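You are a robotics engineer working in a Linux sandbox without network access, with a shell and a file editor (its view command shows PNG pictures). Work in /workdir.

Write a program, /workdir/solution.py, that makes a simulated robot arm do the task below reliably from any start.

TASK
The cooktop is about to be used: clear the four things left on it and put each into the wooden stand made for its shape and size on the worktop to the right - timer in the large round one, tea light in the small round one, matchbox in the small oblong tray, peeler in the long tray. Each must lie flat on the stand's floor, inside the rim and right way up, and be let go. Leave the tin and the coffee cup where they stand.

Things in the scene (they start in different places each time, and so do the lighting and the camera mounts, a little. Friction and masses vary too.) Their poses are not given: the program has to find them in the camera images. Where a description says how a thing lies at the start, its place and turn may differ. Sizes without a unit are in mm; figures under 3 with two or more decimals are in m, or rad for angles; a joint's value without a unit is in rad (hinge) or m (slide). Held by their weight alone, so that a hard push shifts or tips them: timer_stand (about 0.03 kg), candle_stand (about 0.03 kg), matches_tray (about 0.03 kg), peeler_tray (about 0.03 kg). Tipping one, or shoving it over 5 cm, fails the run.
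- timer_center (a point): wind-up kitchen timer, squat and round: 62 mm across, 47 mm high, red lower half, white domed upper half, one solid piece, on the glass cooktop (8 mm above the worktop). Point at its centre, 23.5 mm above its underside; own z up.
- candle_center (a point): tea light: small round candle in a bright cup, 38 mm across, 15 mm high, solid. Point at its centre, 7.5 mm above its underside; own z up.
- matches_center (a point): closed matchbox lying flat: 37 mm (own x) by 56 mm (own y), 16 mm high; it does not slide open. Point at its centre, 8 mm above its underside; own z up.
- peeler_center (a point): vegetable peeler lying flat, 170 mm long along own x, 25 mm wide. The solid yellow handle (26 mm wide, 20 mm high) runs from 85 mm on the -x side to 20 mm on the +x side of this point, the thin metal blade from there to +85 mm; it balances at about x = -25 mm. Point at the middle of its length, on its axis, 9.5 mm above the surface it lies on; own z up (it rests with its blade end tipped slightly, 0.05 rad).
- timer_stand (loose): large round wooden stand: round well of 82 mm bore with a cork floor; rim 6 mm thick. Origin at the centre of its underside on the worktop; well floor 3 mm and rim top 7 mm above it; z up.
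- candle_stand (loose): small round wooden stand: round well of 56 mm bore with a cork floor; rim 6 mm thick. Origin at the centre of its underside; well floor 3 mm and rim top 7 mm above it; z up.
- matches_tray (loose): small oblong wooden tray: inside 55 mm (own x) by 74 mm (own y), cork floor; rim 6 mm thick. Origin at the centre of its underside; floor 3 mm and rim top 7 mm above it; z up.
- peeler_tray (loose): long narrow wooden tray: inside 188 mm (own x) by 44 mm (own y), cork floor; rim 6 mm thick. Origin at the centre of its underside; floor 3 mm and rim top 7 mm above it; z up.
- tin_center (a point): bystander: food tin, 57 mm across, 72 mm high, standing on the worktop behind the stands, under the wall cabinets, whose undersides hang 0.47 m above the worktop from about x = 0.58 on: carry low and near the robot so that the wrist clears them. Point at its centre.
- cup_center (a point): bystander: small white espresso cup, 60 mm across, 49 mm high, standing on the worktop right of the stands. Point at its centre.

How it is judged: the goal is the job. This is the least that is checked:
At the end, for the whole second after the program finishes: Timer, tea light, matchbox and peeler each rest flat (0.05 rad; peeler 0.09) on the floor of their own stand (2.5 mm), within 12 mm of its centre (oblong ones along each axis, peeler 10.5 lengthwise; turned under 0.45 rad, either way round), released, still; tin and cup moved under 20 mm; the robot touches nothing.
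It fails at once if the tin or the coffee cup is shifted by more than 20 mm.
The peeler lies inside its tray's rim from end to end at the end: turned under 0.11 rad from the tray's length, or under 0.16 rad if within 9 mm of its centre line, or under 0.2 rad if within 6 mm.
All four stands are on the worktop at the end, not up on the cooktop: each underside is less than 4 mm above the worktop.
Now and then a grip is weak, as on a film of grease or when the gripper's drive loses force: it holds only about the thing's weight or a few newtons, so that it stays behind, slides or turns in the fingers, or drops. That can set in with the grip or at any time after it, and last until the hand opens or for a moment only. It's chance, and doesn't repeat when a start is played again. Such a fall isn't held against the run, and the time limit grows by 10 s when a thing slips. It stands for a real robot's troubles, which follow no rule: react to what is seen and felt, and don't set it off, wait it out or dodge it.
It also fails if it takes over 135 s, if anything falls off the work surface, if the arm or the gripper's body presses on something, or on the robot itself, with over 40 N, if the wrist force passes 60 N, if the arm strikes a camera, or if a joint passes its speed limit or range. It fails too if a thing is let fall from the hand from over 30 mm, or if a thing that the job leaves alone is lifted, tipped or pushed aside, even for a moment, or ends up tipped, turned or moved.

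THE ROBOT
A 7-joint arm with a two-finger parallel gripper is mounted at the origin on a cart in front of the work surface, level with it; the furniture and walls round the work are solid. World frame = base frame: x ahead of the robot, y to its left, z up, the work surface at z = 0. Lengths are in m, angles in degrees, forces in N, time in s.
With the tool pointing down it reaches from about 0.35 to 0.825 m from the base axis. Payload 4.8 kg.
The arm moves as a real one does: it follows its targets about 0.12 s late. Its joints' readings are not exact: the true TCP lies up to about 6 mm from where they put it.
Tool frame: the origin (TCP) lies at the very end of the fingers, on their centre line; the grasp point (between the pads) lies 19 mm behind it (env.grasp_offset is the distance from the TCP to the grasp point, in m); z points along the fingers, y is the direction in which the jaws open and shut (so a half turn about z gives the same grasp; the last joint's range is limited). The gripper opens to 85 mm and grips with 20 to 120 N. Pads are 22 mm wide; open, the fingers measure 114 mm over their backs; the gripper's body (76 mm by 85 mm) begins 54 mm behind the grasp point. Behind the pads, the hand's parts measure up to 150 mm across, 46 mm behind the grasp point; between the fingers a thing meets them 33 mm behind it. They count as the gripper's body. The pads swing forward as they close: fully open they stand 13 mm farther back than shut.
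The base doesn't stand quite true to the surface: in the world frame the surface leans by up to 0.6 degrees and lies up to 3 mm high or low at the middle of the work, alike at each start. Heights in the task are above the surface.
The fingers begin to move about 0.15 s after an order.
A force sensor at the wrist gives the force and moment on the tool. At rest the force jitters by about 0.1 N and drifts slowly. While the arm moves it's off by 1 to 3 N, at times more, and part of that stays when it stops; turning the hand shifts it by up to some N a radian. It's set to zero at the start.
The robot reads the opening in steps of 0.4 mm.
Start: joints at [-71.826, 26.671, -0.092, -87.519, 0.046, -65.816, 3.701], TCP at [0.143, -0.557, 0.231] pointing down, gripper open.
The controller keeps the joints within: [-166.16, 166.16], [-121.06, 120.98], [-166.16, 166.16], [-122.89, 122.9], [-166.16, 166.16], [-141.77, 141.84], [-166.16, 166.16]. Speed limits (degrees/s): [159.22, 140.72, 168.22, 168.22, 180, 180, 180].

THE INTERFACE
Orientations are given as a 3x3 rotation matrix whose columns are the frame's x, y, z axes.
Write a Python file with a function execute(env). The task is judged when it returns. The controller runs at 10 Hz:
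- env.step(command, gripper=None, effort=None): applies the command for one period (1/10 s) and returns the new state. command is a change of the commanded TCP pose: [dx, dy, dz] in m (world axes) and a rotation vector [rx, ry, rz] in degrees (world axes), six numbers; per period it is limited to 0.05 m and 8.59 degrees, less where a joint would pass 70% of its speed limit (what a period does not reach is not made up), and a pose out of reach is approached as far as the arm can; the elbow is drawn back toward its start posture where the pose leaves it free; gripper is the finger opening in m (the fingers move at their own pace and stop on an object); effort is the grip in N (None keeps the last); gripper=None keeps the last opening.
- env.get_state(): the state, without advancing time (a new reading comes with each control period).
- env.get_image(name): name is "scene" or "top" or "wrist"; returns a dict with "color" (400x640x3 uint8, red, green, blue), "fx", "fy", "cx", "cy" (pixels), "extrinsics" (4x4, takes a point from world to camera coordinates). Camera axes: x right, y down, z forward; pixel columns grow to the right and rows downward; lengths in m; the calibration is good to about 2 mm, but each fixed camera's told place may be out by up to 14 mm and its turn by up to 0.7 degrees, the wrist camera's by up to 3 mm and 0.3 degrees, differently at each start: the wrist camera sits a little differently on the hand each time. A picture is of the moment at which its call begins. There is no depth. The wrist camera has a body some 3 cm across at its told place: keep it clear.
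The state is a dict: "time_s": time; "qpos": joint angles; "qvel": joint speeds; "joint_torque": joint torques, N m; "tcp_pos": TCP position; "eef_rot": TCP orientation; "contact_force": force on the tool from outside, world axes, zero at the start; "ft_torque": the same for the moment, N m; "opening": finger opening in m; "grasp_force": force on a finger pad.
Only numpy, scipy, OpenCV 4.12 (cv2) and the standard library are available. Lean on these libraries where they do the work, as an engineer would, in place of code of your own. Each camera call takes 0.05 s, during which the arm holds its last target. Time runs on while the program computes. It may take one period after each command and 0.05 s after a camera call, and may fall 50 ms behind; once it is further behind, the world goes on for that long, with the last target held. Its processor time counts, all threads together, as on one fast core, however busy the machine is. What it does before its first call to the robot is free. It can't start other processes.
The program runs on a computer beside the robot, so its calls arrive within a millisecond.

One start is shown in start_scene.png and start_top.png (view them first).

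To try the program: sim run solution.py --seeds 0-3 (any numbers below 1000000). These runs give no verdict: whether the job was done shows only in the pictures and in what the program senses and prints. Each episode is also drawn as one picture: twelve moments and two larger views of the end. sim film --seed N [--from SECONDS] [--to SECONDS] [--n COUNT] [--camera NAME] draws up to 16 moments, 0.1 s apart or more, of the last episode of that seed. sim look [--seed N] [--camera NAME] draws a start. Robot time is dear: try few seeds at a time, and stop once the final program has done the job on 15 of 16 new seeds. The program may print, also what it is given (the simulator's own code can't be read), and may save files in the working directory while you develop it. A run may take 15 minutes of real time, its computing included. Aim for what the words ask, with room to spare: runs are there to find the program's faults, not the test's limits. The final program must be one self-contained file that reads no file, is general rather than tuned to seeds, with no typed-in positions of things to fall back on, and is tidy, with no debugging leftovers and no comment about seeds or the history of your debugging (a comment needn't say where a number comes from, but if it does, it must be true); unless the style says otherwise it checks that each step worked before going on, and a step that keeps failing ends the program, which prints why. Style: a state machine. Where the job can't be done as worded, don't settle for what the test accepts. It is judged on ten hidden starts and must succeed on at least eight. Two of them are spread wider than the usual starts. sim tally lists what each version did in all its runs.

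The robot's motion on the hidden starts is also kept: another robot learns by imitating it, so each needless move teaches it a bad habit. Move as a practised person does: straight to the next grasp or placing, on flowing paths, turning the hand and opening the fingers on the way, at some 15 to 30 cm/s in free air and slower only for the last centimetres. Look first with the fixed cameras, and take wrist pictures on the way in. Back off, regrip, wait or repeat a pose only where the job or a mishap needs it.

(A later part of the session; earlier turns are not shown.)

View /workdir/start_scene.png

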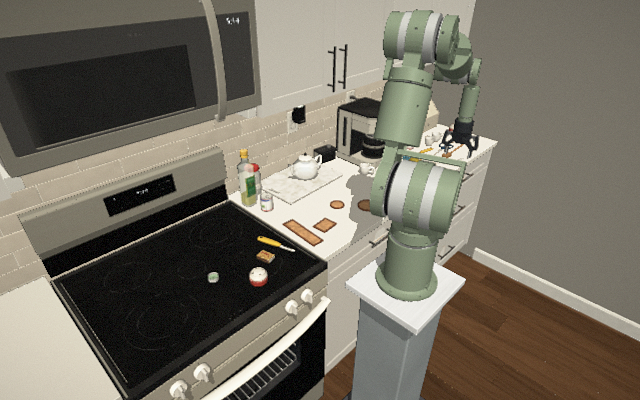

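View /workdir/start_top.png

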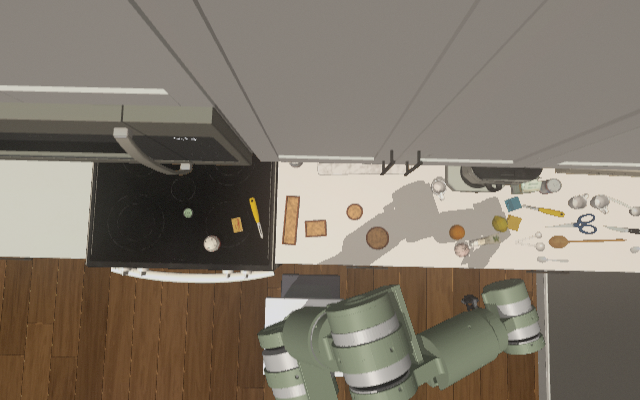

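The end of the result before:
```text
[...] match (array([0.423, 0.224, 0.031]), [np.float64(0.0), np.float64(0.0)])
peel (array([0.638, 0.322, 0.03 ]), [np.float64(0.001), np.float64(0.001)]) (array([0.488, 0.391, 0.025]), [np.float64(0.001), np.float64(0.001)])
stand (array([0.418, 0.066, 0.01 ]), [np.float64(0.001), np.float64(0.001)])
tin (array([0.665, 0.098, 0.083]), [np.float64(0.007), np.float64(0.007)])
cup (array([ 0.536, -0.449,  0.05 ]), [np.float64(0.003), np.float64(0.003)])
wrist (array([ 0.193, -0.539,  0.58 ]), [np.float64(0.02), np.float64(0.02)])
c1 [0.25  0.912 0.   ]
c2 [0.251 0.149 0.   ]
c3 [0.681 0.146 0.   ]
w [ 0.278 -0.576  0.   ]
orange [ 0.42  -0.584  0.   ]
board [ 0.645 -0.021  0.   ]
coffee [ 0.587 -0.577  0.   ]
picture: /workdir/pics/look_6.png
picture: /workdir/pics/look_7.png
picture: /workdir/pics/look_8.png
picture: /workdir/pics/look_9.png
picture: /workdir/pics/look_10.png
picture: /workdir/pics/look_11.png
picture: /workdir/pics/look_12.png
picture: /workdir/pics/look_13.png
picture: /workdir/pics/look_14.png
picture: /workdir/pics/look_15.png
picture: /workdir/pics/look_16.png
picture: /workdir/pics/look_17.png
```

```bash
cd /workdir; python3 -c "
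import cv2,numpy as np
ims=[cv2.resize(cv2.imread('pics/look_%d.png'%i)[145:285,130:480],None,fx=1.8,fy=1.8,interpolation=cv2.INTER_CUBIC) for i in range(6,18)]
cv2.imwrite('pics/a.png',np.vstack([np.hstack(ims[i:i+3]) for i in range(0,12,3)]))"
```

View /workdir/pics/a.png

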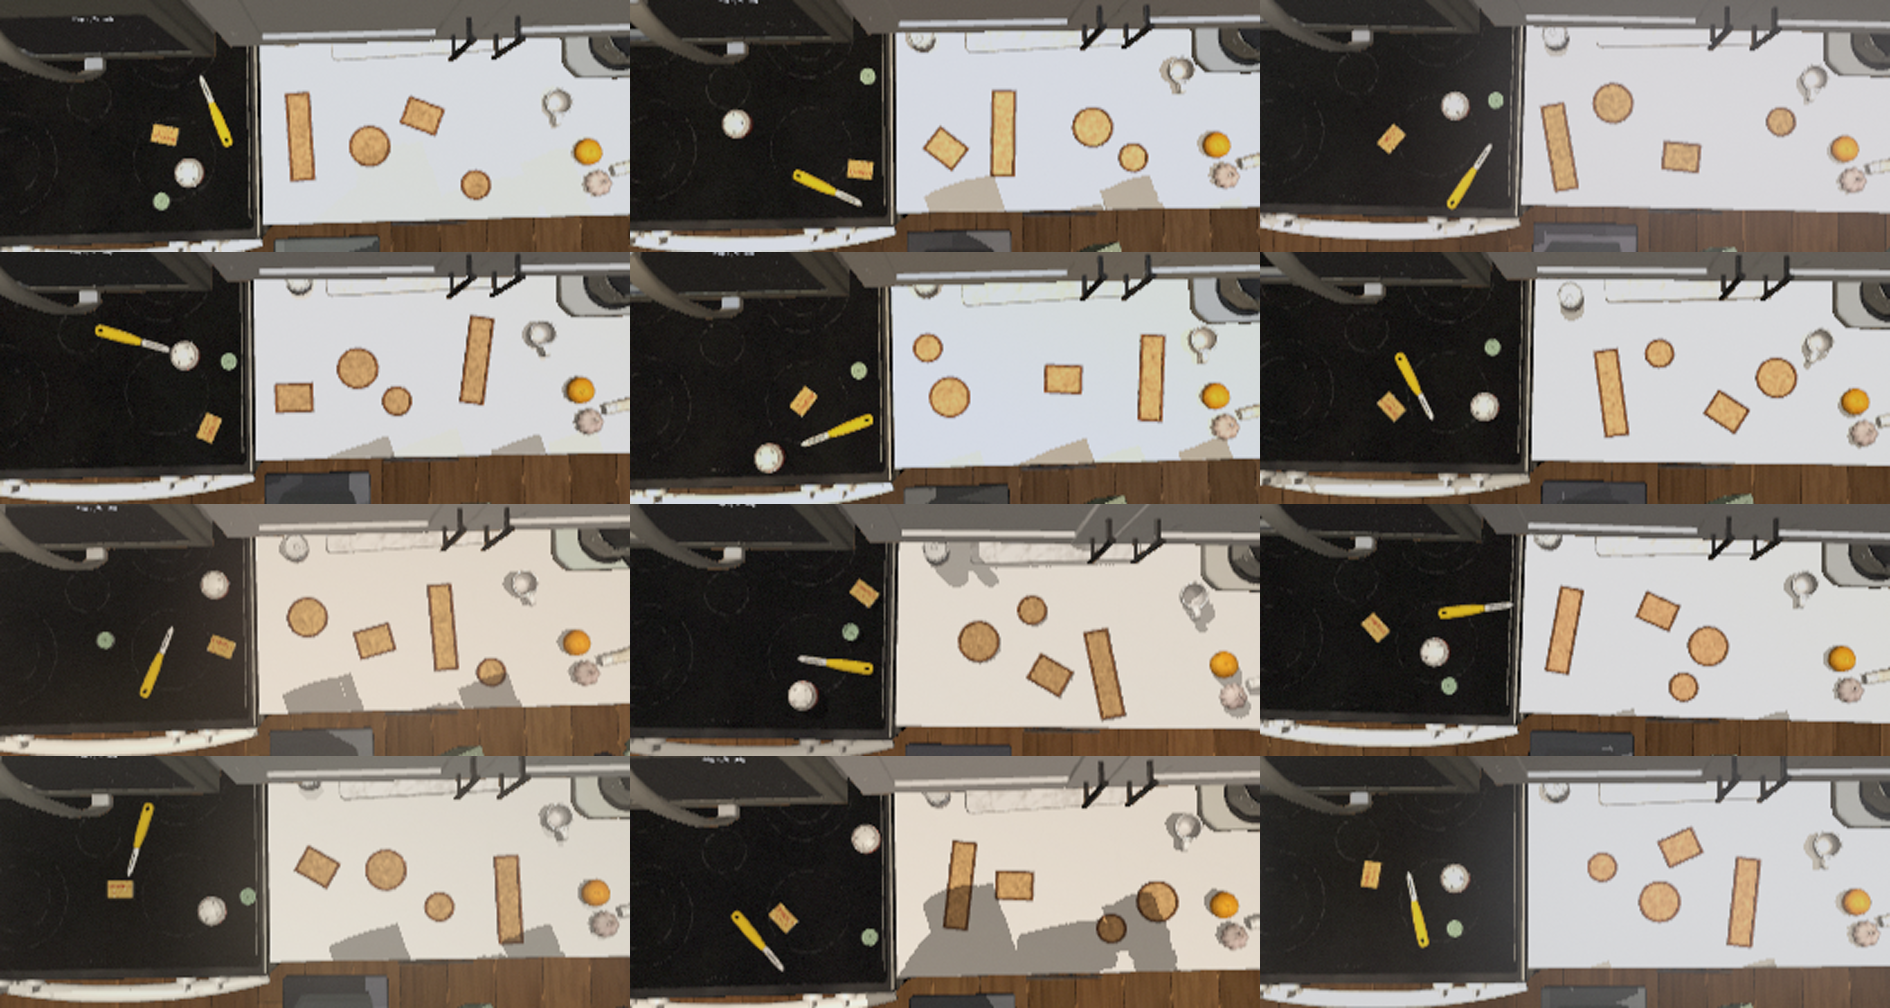

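```bash
cd /workdir; cat > dev/probe2.py <<'E'
import numpy as np, pickle
from scipy.spatial.transform import Rotation as Rot
def Rd(y):
    c,s=np.cos(np.radians(y)),np.sin(np.radians(y));return np.array([[c,s,0],[s,-c,0],[0,0,-1.]])
def execute(env):
    s=env.get_state();L=[];I=[]
    C=dict(p=s['tcp_pos'].copy(),R=s['eef_rot'].copy(),y=np.degrees(np.arctan2(s['eef_rot'][1,0],s['eef_rot'][0,0])))
    def shot(tag,n='wrist'):
        st=env.get_state();im=env.get_image(n);im['state']=st;im['tag']=tag;im['name']=n;I.append(im)
    def step(p,y,g=None,e=None):
        R=Rd(y);st=env.step(np.r_[p-C['p'],Rot.from_matrix(R@C['R'].T).as_rotvec(degrees=True)],g,e)
        C.update(p=np.array(p),R=R,y=y);st=dict(st);st['cmd']=np.r_[p,y];st['g']=g;L.append(st);return st
    def go(p,y,T,every=0,tag='',g=None):
        p0,y0=C['p'].copy(),C['y'];n=int(T*10)
        for i in range(1,n+1):
            u=i/n;u=u*u*(3-2*u);step(p0+(np.array(p)-p0)*u,y0+(y-y0)*u,g)
            if every and i%every==0:shot(tag)
    def hold(n,g=None,e=None):
        for i in range(n):step(C['p'],C['y'],g,e)
    shot('start');shot('start','top');shot('start','scene')
    go([.40,-.3,.14],-30,1.6,4,'fly')
    go([.42,.15,.13],10,2.2,3,'fly')
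    go([.466,.315,.12],20,1.0,3,'timer');hold(3);shot('timer');shot('timer','scene');shot('timer','top')
    go([.40,.484,.11],30,1.0,3,'candle',.06);go([.40,.484,.05],30,.8,2,'candle');hold(3);shot('candle')
    go([.53,.39,.09],-25,1.3,4,'peeler');hold(3);shot('peeler');shot('peeler','scene');shot('peeler','top')
    go([.423,.224,.10],-70,1.2,3,'match');go([.423,.224,.05],-70,.8,2,'match');hold(3);shot('match')
    go([.35,.33,.05],0,1.2,g=0.);go([.35,.33,.022],0,.6);hold(2);shot('shut')
    f0=L[-1]['contact_force'][2]
    for i in range(25):
        st=step(C['p']-[0,0,.001],0)
        if st['contact_force'][2]-f0>5:break
    hold(3);shot('touch')
    go([.35,.33,.06],0,.6)
    for g in (.026,.038,.062,.085):
        hold(5,g);shot('open')
    pickle.dump((L,I),open('/workdir/data/p2.pkl','wb'))
E
sim run dev/probe2.py --seeds 1; python3 - <<'E'
import pickle,cv2,numpy as np
np.set_printoptions(precision=4,suppress=True,linewidth=200)
L,I=pickle.load(open('/workdir/data/p2.pkl','rb'))
for s in L[:45]+L[-50:]:print(round(s['time_s'],2),s['cmd'],(s['tcp_pos']-s['cmd'][:3])*1000,s['contact_force'].round(1),s['g'],round(s['opening'],4),round(s['grasp_force'],1))
W=[i for i in I if i['name']=='wrist'];print(len(W))
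t=[]
for k,i in enumerate(I):
    if i['name']!='wrist':continue
    a=cv2.resize(i['color'][...,::-1],(320,200));cv2.putText(a,str(k)+i['tag'],(5,15),0,.5,(255,0,255));t.append(a)
while len(t)%6:t.append(t[0]*0)
cv2.imwrite('/workdir/pics/a.png',np.vstack([np.hstack(t[i:i+6]) for i in range(0,len(t),6)]))
E
```

View /workdir/pics/a.png

```text
seed 1: stopped at 17.01 s: the force at the wrist passed 60 N (17.01 s)
  peaks (forces smoothed over 0.04 s; joint_speed as a share of its limit): {'wrist_N': 60.67, 'joint_speed': 0.29}
seed 1 drawn, picture: /workdir/pics/film_3_1.png
1 run
Traceback (most recent call last):
  File "<stdin>", line 3, in <module>
FileNotFoundError: [Errno 2] No such file or directory: '/workdir/data/p2.pkl'
```

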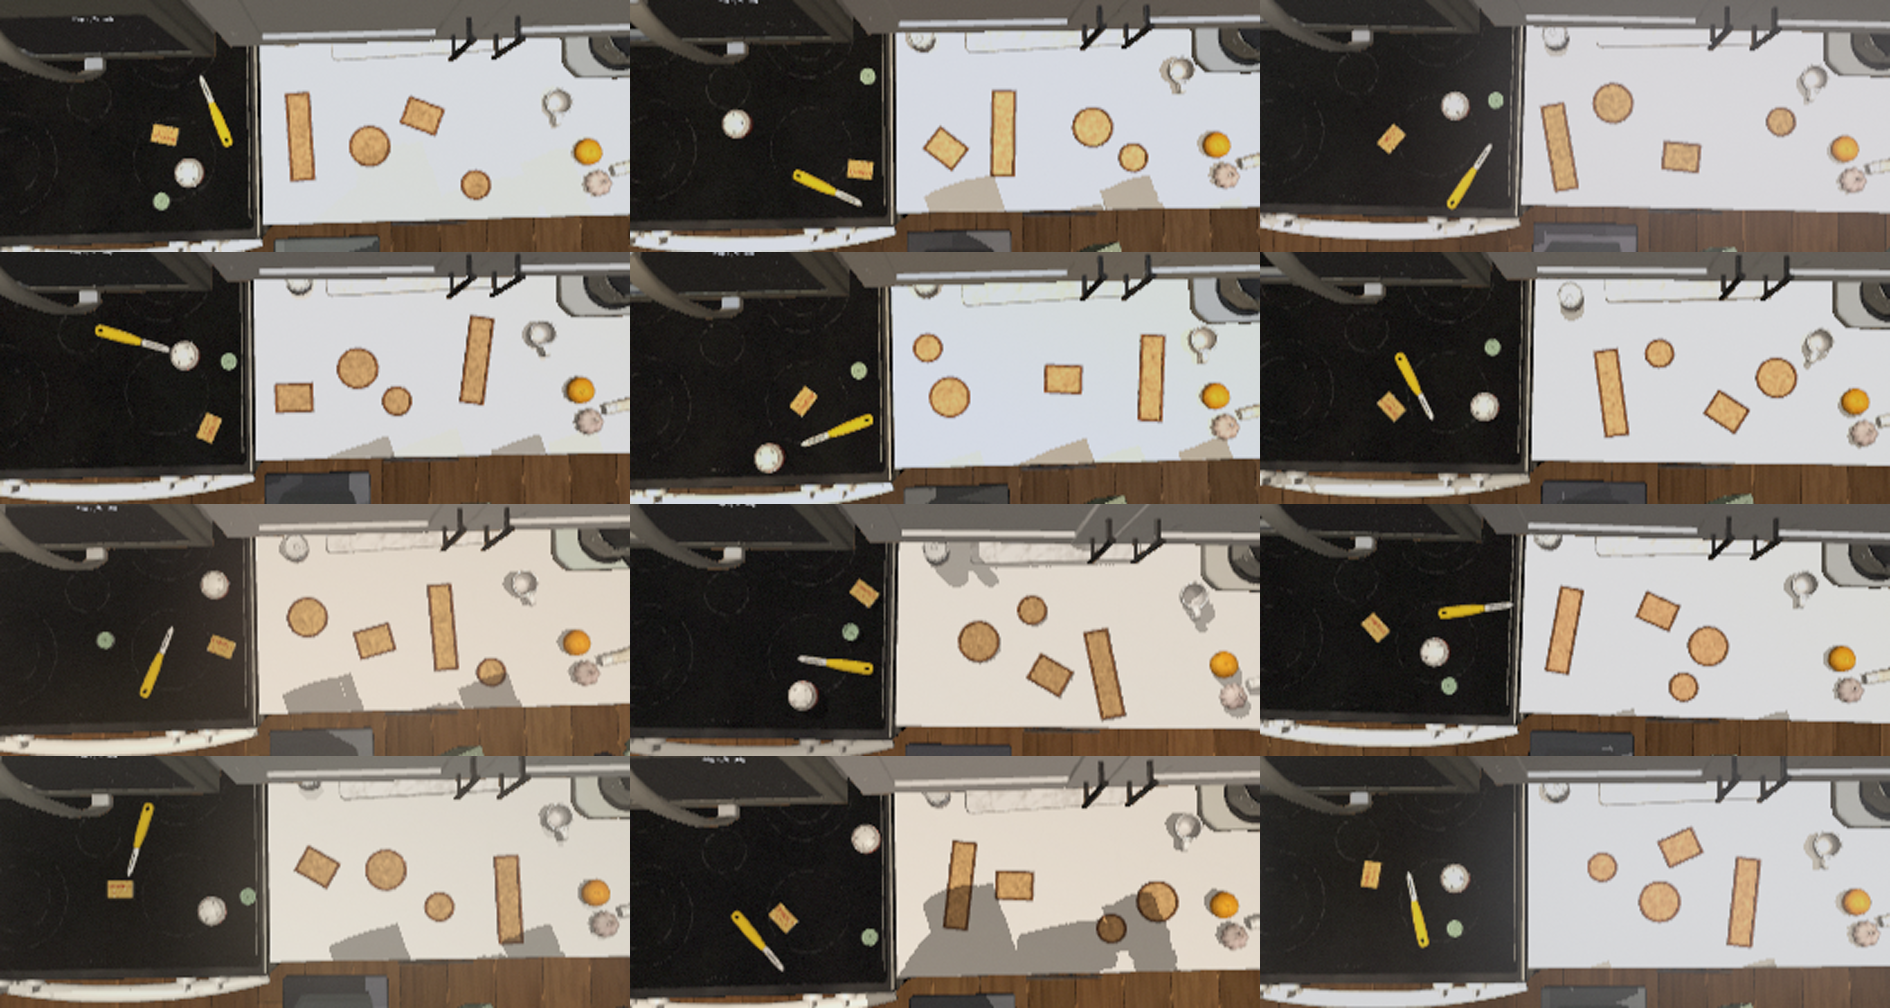

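View /workdir/pics/film_3_1.png

```bash
cd /workdir; sim film --seed 1 --from 14 --to 17 --n 8 --camera wrist
```

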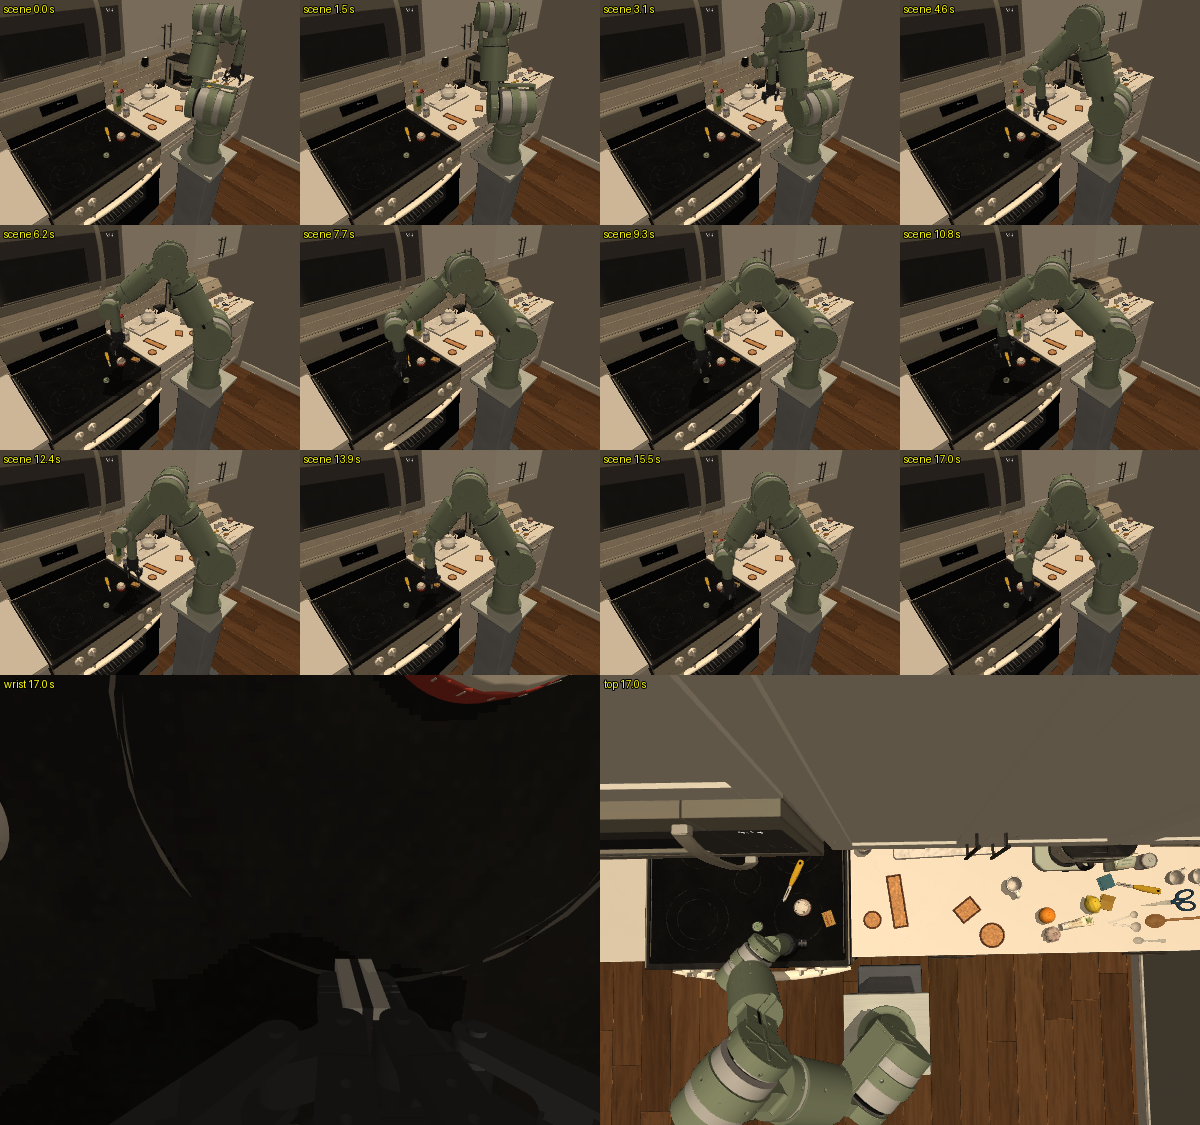

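```text
picture: /workdir/pics/part_0_1.png
```

```bash
cd /workdir; python3 - <<'E'
s=open('dev/probe2.py').read()
a=s.index("    go([.35,.33,.05]")
s=s[:a]+'''    go([.35,.33,.05],0,1.2,g=0.085);hold(2);shot('open')
    for g in (.062,.05,.038,.026,0):
        hold(5,g);shot('open')
    go([.35,.33,.020],0,.6);hold(3);shot('shut')
    pickle.dump((L,I),open('/workdir/data/p2.pkl','wb'))
    f0=L[-1]['contact_force'][2]
    for i in range(50):
        st=step(C['p']-[0,0,.0003],0);print(C['p'][2],st['tcp_pos'][2],st['contact_force'])
        if st['contact_force'][2]-f0>3:break
    hold(4);shot('touch')
    go([.35,.33,.03],0,.4)
    pickle.dump((L,I),open('/workdir/data/p2.pkl','wb'))
'''
open('dev/probe2.py','w').write(s)
E
sim run dev/probe2.py --seeds 1 | tail -12; cat > dev/m.py <<'E'
import pickle,cv2,numpy as np
np.set_printoptions(precision=4,suppress=True,linewidth=200)
L,I=pickle.load(open('/workdir/data/p2.pkl','rb'))
for s in L[:55]+L[-75:]:print(round(s['time_s'],2),s['cmd'],((s['tcp_pos']-s['cmd'][:3])*1000).round(1),s['contact_force'].round(1),s['g'],round(s['opening'],4),round(s['grasp_force'],1))
t=[]
for k,i in enumerate(I):
    if i['name']!='wrist':continue
    a=cv2.resize(i['color'][...,::-1],(320,200));cv2.putText(a,str(k)+i['tag'],(5,15),0,.5,(255,0,255));t.append(a)
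while len(t)%6:t.append(t[0]*0)
cv2.imwrite('/workdir/pics/a.png',np.vstack([np.hstack(t[i:i+6]) for i in range(0,len(t),6)]))
E
python3 dev/m.py
```

View /workdir/pics/a.png

```text
    0.009199999999999979 0.010192821422668183 [0.49701812 1.78308811 0.01265477]
    0.008899999999999979 0.009892905096364098 [0.66511172 1.96926376 0.18689367]
    0.00859999999999998 0.009591542965196431 [0.59504368 1.77582824 0.211041  ]
    0.00829999999999998 0.009289974165473974 [0.73610245 1.80409757 0.23300595]
    0.00799999999999998 0.008992810948940923 [0.55996299 1.96733935 0.27159118]
    0.007699999999999979 0.008692425365090357 [0.4762016  1.79863654 0.32978965]
    0.0073999999999999795 0.008392171733639792 [0.53021134 2.12895021 0.44242318]
    0.00709999999999998 0.008091956412180999 [0.4935727  1.86000181 0.34500493]
    0.00679999999999998 0.007790990868384112 [0.56257602 2.11056171 0.68660028]
    0.00649999999999998 0.0076742390767778855 [-4.40631985  0.5266027  19.58150035]
seed 1 drawn, picture: /workdir/pics/film_4_1.png
1 run
0.25 [  0.1455  -0.5536   0.2296 -75.1104] [-2.9 -2.9  1.1] [ 0.1  0.1 -0.3] None 0.0852 0.0
0.35 [  0.1537  -0.5455   0.2267 -73.6624] [ -8.7 -11.3   4.6] [-0.3 -0.6  0.7] None 0.0852 0.0
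0.45 [  0.1664  -0.5329   0.2222 -71.4125] [-14.3 -17.    6.3] [-1.  -0.4  0.5] None 0.0852 0.0
0.55 [  0.1829  -0.5164   0.2164 -68.4942] [-17.4 -18.5   6.6] [0.2 1.4 0.6] None 0.0852 0.0
0.7 [  0.2023  -0.497    0.2096 -65.0413] [-16.4 -17.5   8.4] [-0.1 -0.3 -0.9] None 0.0852 0.0
0.8 [  0.2241  -0.4754   0.2019 -61.1875] [-22.  -25.2  10.9] [-0.6 -1.2  0.4] None 0.0852 0.0
0.9 [  0.2473  -0.4522   0.1937 -57.0663] [-24.4 -27.1  11. ] [0.  0.7 0.1] None 0.0852 0.0
1.0 [  0.2713  -0.4283   0.1853 -52.8114] [-25.2 -27.3  11.4] [ 0.2 -0.2  1.2] None 0.0852 0.0
1.15 [  0.2953  -0.4043   0.1768 -48.5565] [-20.2 -21.3  10.6] [-1.2 -0.1 -1.4] None 0.0852 0.0
1.25 [  0.3186  -0.3812   0.1687 -44.4353] [-24.1 -27.   12.3] [0.1 0.2 0.5] None 0.0852 0.0
1.35 [  0.3403  -0.3595   0.161  -40.5815] [-23.4 -25.6  11.6] [0.4 0.9 0.5] None 0.0852 0.0
1.45 [  0.3598  -0.3401   0.1542 -37.1286] [-20.7 -22.6  12. ] [ 2.3  2.2 -0.7] None 0.0852 0.0
1.6 [  0.3763  -0.3237   0.1484 -34.2103] [-12.9 -14.9  11.5] [-0.   2.4 -0.9] None 0.0852 0.0
1.7 [  0.3889  -0.311    0.1439 -31.9604] [-12.7 -15.7  11.8] [-0.2  0.3 -0.3] None 0.0852 0.0
1.8 [  0.3971  -0.3029   0.141  -30.5124] [ -8.4 -11.    9.8] [0.1 2.4 0.8] None 0.0852 0.0
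1.9 [  0.4   -0.3    0.14 -30.  ] [-3.2 -4.3  5.9] [1.3 1.4 0.8] None 0.0852 0.0
2.05 [  0.4001  -0.2973   0.1399 -29.7596] [ 0.4 -0.   0.2] [ 1.   1.6 -0.2] None 0.0852 0.0
2.15 [  0.4005  -0.2895   0.1398 -29.0684] [-0.  -7.5 -0.1] [ 0.6  1.  -0.2] None 0.0852 0.0
2.25 [  0.401   -0.2772   0.1395 -27.9715] [ -0.6 -15.6  -0.7] [ 1.7  0.7 -0.3] None 0.0852 0.0
2.4 [  0.4017  -0.2608   0.1391 -26.5139] [ -1.5 -14.9  -1.4] [0.9 0.6 0.6] None 0.0852 0.0
2.5 [  0.4026  -0.2408   0.1387 -24.7408] [ -0.8 -21.3   0.1] [1.2 1.3 0. ] None 0.0852 0.0
2.6 [  0.4037  -0.2178   0.1382 -22.6972] [ -0.6 -25.3   1.1] [0.2 1.7 0.4] None 0.0852 0.0
2.75 [  0.4048  -0.1923   0.1376 -20.4282] [ -0.8 -23.4   2.3] [0.6 0.6 1.2] None 0.0852 0.0
2.85 [  0.406   -0.1648   0.137  -17.979 ] [ -0.9 -31.3   2.4] [1.3 0.4 0.1] None 0.0852 0.0
2.95 [  0.4073  -0.1357   0.1363 -15.3944] [ -2.  -34.4   1.8] [-0.9  0.5  0.3] None 0.0852 0.0
3.1 [  0.4086  -0.1056   0.1357 -12.7198] [ -2.3 -29.4   2.5] [ 0.4  0.6 -0.3] None 0.0852 0.0
3.2 [  0.41   -0.075   0.135 -10.   ] [ -1.  -34.9   2.8] [ 2.1  0.7 -1.2] None 0.0852 0.0
3.3 [ 0.4114 -0.0444  0.1343 -7.2802] [ -0.7 -34.4   2.4] [ 0.7  2.4 -0.9] None 0.0852 0.0
3.45 [ 0.4127 -0.0143  0.1337 -4.6056] [ -1.  -27.    2.3] [0.5 1.5 0.8] None 0.0852 0.0
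3.55 [ 0.414   0.0148  0.133  -2.021 ] [ -0.8 -32.3   2.8] [ 0.3  1.7 -0.9] None 0.0852 0.0
3.65 [0.4152 0.0423 0.1324 0.4282] [ -1.4 -32.4   3.4] [ 0.8  2.  -1.4] None 0.0852 0.0
3.8 [0.4163 0.0678 0.1318 2.6972] [ -4.  -24.7   3.4] [1.5 1.7 0.2] None 0.0852 0.0
3.9 [0.4174 0.0908 0.1313 4.7408] [ -7.  -27.4   2.3] [-0.8  1.8 -0.7] None 0.0852 0.0
4.0 [0.4183 0.1108 0.1309 6.5139] [ -6.7 -25.2   1.8] [ 0.1  2.5 -1. ] None 0.0852 0.0
4.15 [0.419  0.1272 0.1305 7.9715] [ -4.4 -16.3   1.5] [0.6 1.8 0.4] None 0.0852 0.0
4.25 [0.4195 0.1395 0.1302 9.0684] [ -2.6 -16.    1.6] [ 0.5  1.2 -0.2] None 0.0852 0.0
4.35 [0.4199 0.1473 0.1301 9.7596] [ -0.9 -10.7   1.2] [0.9 2.3 0.3] None 0.0852 0.0
4.5 [ 0.42  0.15  0.13 10.  ] [-0.8 -1.5 -0.3] [0.7 2.5 0.3] None 0.0852 0.0
4.6 [ 0.4213  0.1546  0.1297 10.28  ] [-1.9 -3.5  0. ] [0.5 2.  0.1] None 0.0852 0.0
4.7 [ 0.4248  0.1672  0.129  11.04  ] [ -3.2 -12.8   1.9] [ 0.6  0.7 -0.5] None 0.0852 0.0
4.8 [ 0.4299  0.1856  0.1278 12.16  ] [ -4.4 -20.1   3.6] [0.4 1.6 0.7] None 0.0852 0.0
4.95 [ 0.4362  0.2081  0.1265 13.52  ] [ -4.6 -21.4   2.3] [-0.2  0.7 -0.4] None 0.0852 0.0
5.05 [ 0.443   0.2325  0.125  15.    ] [ -7.5 -27.9   1.7] [-1.1  1.3 -0.3] None 0.0852 0.0
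5.15 [ 0.4498  0.2569  0.1235 16.48  ] [ -7.7 -28.3   2. ] [0.4 1.6 0.6] None 0.0852 0.0
5.3 [ 0.4561  0.2794  0.1222 17.84  ] [ -6.  -20.3  -0.3] [-0.1  1.7  0.2] None 0.0852 0.0
5.4 [ 0.4612  0.2978  0.121  18.96  ] [ -6.9 -22.5  -0.3] [-0.2  1.3 -0.7] None 0.0852 0.0
5.5 [ 0.4647  0.3104  0.1203 19.72  ] [ -4.7 -16.2   0.2] [0.3 2.1 0.3] None 0.0852 0.0
5.65 [ 0.466  0.315  0.12  20.   ] [-1.8 -4.3 -2.1] [ 0.9  2.6 -0.8] None 0.0852 0.0
5.75 [ 0.466  0.315  0.12  20.   ] [-2.1 -0.5 -2.2] [ 0.2  3.3 -0.2] None 0.0852 0.0
5.85 [ 0.466  0.315  0.12  20.   ] [-0.8  0.2 -0.8] [ 0.1  2.4 -0.2] None 0.0852 0.0
5.95 [ 0.466  0.315  0.12  20.   ] [ 0.9 -1.5  0.4] [-0.1  2.5 -0.2] None 0.0852 0.0
6.2 [ 0.4642  0.3197  0.1197 20.28  ] [ 2.2 -4.6  1.8] [-0.2  2.5 -0. ] 0.06 0.0852 0.0
6.3 [ 0.4591  0.3326  0.119  21.04  ] [  5.7 -12.9   3.4] [ 0.6  1.7 -0.4] 0.06 0.0798 0.0
6.4 [ 0.4517  0.3515  0.1178 22.16  ] [  9.  -20.    4.6] [0.5 3.  0.7] 0.06 0.0661 0.0
6.55 [ 0.4428  0.3745  0.1165 23.52  ] [  8.3 -21.2   2.7] [0.5 2.8 0.5] 0.06 0.0598 0.0
16.1 [0.35 0.33 0.05 0.  ] [ 0.1 -0.5  0.7] [ 0.2  1.7 -0.1] 0.038 0.0379 0.0
16.2 [0.35 0.33 0.05 0.  ] [ 0.2 -0.4  0.8] [ 0.1  1.7 -0.1] 0.038 0.0379 0.0
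16.3 [0.35 0.33 0.05 0.  ] [ 0.1 -0.4  0.7] [ 0.2  1.9 -0.2] 0.038 0.0379 0.0
16.45 [0.35 0.33 0.05 0.  ] [ 0.1 -0.4  0.6] [ 0.3  1.7 -0.1] 0.026 0.0379 0.0
16.55 [0.35 0.33 0.05 0.  ] [-0.  -0.4  0.6] [ 0.1  1.8 -0.3] 0.026 0.0321 0.0
16.65 [0.35 0.33 0.05 0.  ] [ 0.1 -0.4  0.7] [ 0.2  1.8 -0. ] 0.026 0.0262 0.0
16.75 [0.35 0.33 0.05 0.  ] [ 0.1 -0.4  0.7] [0.1 1.8 0.2] 0.026 0.0258 0.0
16.85 [0.35 0.33 0.05 0.  ] [ 0.1 -0.4  0.7] [0.1 1.8 0. ] 0.026 0.0258 0.0
17.0 [0.35 0.33 0.05 0.  ] [ 0.1 -0.4  0.6] [0.1 1.8 0.1] 0 0.0258 0.0
17.1 [0.35 0.33 0.05 0.  ] [ 0.  -0.4  0.6] [ 0.1  1.9 -0. ] 0 0.0199 0.0
17.2 [0.35 0.33 0.05 0.  ] [ 0.1 -0.4  0.7] [ 0.2  1.9 -0. ] 0 0.0051 0.0
17.3 [0.35 0.33 0.05 0.  ] [ 0.1 -0.4  0.7] [0.1 2.  0.1] 0 0.0 0.0
17.4 [0.35 0.33 0.05 0.  ] [ 0.1 -0.4  0.7] [0.2 1.9 0.1] 0 0.0 0.0
17.55 [0.35   0.33   0.0478 0.    ] [-0.  -0.5  2.7] [ 0.3  2.2 -0. ] None 0.0 0.0
17.65 [0.35   0.33   0.0422 0.    ] [-0.9 -1.3  6.7] [-0.3  1.3  0.3] None 0.0 0.0
17.75 [0.35  0.33  0.035 0.   ] [0.4 0.  9.7] [0.4 2.6 0.7] None 0.0 0.0
17.85 [0.35   0.33   0.0278 0.    ] [1.2 0.9 9.8] [1.3 2.2 0.3] None 0.0 0.0
17.95 [0.35   0.33   0.0222 0.    ] [1.4 1.1 7.1] [ 0.5  2.  -0.6] None 0.0 0.0
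18.05 [0.35 0.33 0.02 0.  ] [1.2 0.9 2.7] [ 0.9  2.3 -0.4] None 0.0 0.0
18.15 [0.35 0.33 0.02 0.  ] [ 1.1  0.7 -0.3] [ 1.1  1.9 -0.1] None 0.0 0.0
18.25 [0.35 0.33 0.02 0.  ] [ 0.5 -0.  -0.7] [1.  1.6 0.5] None 0.0 0.0
18.35 [0.35 0.33 0.02 0.  ] [-0.2 -0.8 -0.8] [0.7 1.7 0.3] None 0.0 0.0
18.5 [0.35   0.33   0.0197 0.    ] [-0.4 -0.9 -0.4] [0.4 1.7 0.3] None 0.0 0.0
18.6 [0.35   0.33   0.0194 0.    ] [-0.3 -0.8  0.2] [0.5 1.8 0.1] None 0.0 0.0
18.7 [0.35   0.33   0.0191 0.    ] [-0.2 -0.8  0.7] [0.8 1.7 0.2] None 0.0 0.0
18.8 [0.35   0.33   0.0188 0.    ] [-0.3 -0.8  1.1] [0.8 1.7 0. ] None 0.0 0.0
18.9 [0.35   0.33   0.0185 0.    ] [-0.3 -0.8  1.5] [0.8 1.5 0.2] None 0.0 0.0
19.0 [0.35   0.33   0.0182 0.    ] [-0.3 -0.8  1.9] [0.8 1.5 0.1] None 0.0 0.0
19.1 [0.35   0.33   0.0179 0.    ] [-0.3 -0.8  2.2] [0.8 1.5 0.1] None 0.0 0.0
19.2 [0.35   0.33   0.0176 0.    ] [-0.3 -0.8  2.6] [0.7 1.4 0.2] None 0.0 0.0
19.3 [0.35   0.33   0.0173 0.    ] [-0.6 -1.2  2.2] [ 0.9  1.5 -0.2] None 0.0 0.0
19.4 [0.35  0.33  0.017 0.   ] [-1.2 -1.8  1.3] [ 1.2  1.3 -0.2] None 0.0 0.0
19.5 [0.35   0.33   0.0167 0.    ] [-1.8 -2.5  0.3] [0.7 1.7 0.2] None 0.0 0.0
19.6 [0.35   0.33   0.0164 0.    ] [-1.4 -2.1  0.2] [0.5 1.6 0.3] None 0.0 0.0
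19.7 [0.35   0.33   0.0161 0.    ] [-0.5 -1.1  0.6] [0.  1.5 0.3] None 0.0 0.0
19.8 [0.35   0.33   0.0158 0.    ] [-0.1 -0.6  0.9] [ 0.5  1.5 -0. ] None 0.0 0.0
19.9 [0.35   0.33   0.0155 0.    ] [-0.  -0.6  1.1] [ 0.3  1.6 -0.2] None 0.0 0.0
20.0 [0.35   0.33   0.0152 0.    ] [ 0.  -0.5  1.1] [ 0.4  1.7 -0.1] None 0.0 0.0
20.1 [0.35   0.33   0.0149 0.    ] [ 0.  -0.5  1. ] [ 0.2  1.7 -0.4] None 0.0 0.0
20.2 [0.35   0.33   0.0146 0.    ] [ 0.  -0.5  0.9] [0.4 1.9 0.1] None 0.0 0.0
20.3 [0.35   0.33   0.0143 0.    ] [ 0.  -0.5  0.9] [ 0.3  1.7 -0.4] None 0.0 0.0
20.4 [0.35  0.33  0.014 0.   ] [ 0.  -0.5  1. ] [ 0.4  1.7 -0.3] None 0.0 0.0
20.5 [0.35   0.33   0.0137 0.    ] [ 0.1 -0.5  1. ] [ 0.6  1.7 -0.3] None 0.0 0.0
20.6 [0.35   0.33   0.0134 0.    ] [ 0.1 -0.4  1. ] [ 0.5  1.6 -0.1] None 0.0 0.0
20.7 [0.35   0.33   0.0131 0.    ] [ 0.1 -0.4  1. ] [0.7 1.5 0.2] None 0.0 0.0
20.8 [0.35   0.33   0.0128 0.    ] [ 0.1 -0.4  1. ] [0.5 1.3 0.1] None 0.0 0.0
20.9 [0.35   0.33   0.0125 0.    ] [ 0.1 -0.4  1. ] [ 0.4  1.1 -0.2] None 0.0 0.0
21.0 [0.35   0.33   0.0122 0.    ] [ 0.1 -0.4  1. ] [0.6 1.7 0.1] None 0.0 0.0
21.1 [0.35   0.33   0.0119 0.    ] [ 0.1 -0.4  1. ] [0.6 1.4 0.1] None 0.0 0.0
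21.2 [0.35   0.33   0.0116 0.    ] [ 0.1 -0.4  1. ] [ 0.8  1.6 -0.2] None 0.0 0.0
21.3 [0.35   0.33   0.0113 0.    ] [ 0.1 -0.4  1. ] [0.8 1.7 0.1] None 0.0 0.0
21.4 [0.35  0.33  0.011 0.   ] [ 0.1 -0.4  1. ] [0.6 1.6 0.1] None 0.0 0.0
21.5 [0.35   0.33   0.0107 0.    ] [ 0.1 -0.4  1. ] [0.4 1.8 0.2] None 0.0 0.0
21.6 [0.35   0.33   0.0104 0.    ] [ 0.1 -0.4  1. ] [0.6 1.7 0.2] None 0.0 0.0
21.7 [0.35   0.33   0.0101 0.    ] [ 0.1 -0.4  1. ] [0.6 1.7 0.3] None 0.0 0.0
21.8 [0.35   0.33   0.0098 0.    ] [ 0.1 -0.4  1. ] [0.8 1.9 0.4] None 0.0 0.0
21.9 [0.35   0.33   0.0095 0.    ] [ 0.1 -0.4  1. ] [0.5 1.8 0.4] None 0.0 0.0
22.0 [0.35   0.33   0.0092 0.    ] [ 0.1 -0.4  1. ] [0.5 1.8 0. ] None 0.0 0.0
22.1 [0.35   0.33   0.0089 0.    ] [ 0.1 -0.4  1. ] [0.7 2.  0.2] None 0.0 0.0
22.2 [0.35   0.33   0.0086 0.    ] [ 0.1 -0.4  1. ] [0.6 1.8 0.2] None 0.0 0.0
22.3 [0.35   0.33   0.0083 0.    ] [ 0.1 -0.4  1. ] [0.7 1.8 0.2] None 0.0 0.0
22.4 [0.35  0.33  0.008 0.   ] [ 0.1 -0.4  1. ] [0.6 2.  0.3] None 0.0 0.0
22.5 [0.35   0.33   0.0077 0.    ] [ 0.1 -0.4  1. ] [0.5 1.8 0.3] None 0.0 0.0
22.6 [0.35   0.33   0.0074 0.    ] [ 0.1 -0.4  1. ] [0.5 2.1 0.4] None 0.0 0.0
22.7 [0.35   0.33   0.0071 0.    ] [ 0.1 -0.4  1. ] [0.5 1.9 0.3] None 0.0 0.0
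22.8 [0.35   0.33   0.0068 0.    ] [ 0.1 -0.4  1. ] [0.6 2.1 0.7] None 0.0 0.2
22.9 [0.35   0.33   0.0065 0.    ] [ 0.1 -0.4  1.2] [-4.4  0.5 19.6] None 0.0 9.6
23.0 [0.35   0.33   0.0065 0.    ] [ 0.1 -0.4  1.2] [-4.3  0.6 19.9] None 0.0 9.8
23.1 [0.35   0.33   0.0065 0.    ] [ 0.1 -0.4  1.2] [-4.   0.4 18.6] None 0.0 9.1
23.2 [0.35   0.33   0.0065 0.    ] [ 0.1 -0.4  1.2] [-4.4  0.3 19.7] None 0.0 9.6
23.3 [0.35   0.33   0.0065 0.    ] [ 0.1 -0.4  1.2] [-4.6  0.2 19.9] None 0.0 9.8
23.45 [0.35   0.33   0.0102 0.    ] [ 0.1 -0.4 -2.5] [-5.1  0.5 14.4] None 0.0 7.0
23.55 [0.35   0.33   0.0182 0.    ] [  0.3  -0.4 -10.1] [ 0.9  2.5 -0.2] None 0.0 0.0
23.65 [0.35   0.33   0.0263 0.    ] [ -1.6  -2.3 -13.7] [-0.3  1.8 -0.5] None 0.0 0.0
23.75 [0.35 0.33 0.03 0.  ] [-0.9 -1.3 -8.2] [ 0.4  1.4 -0.1] None 0.0 0.0
```

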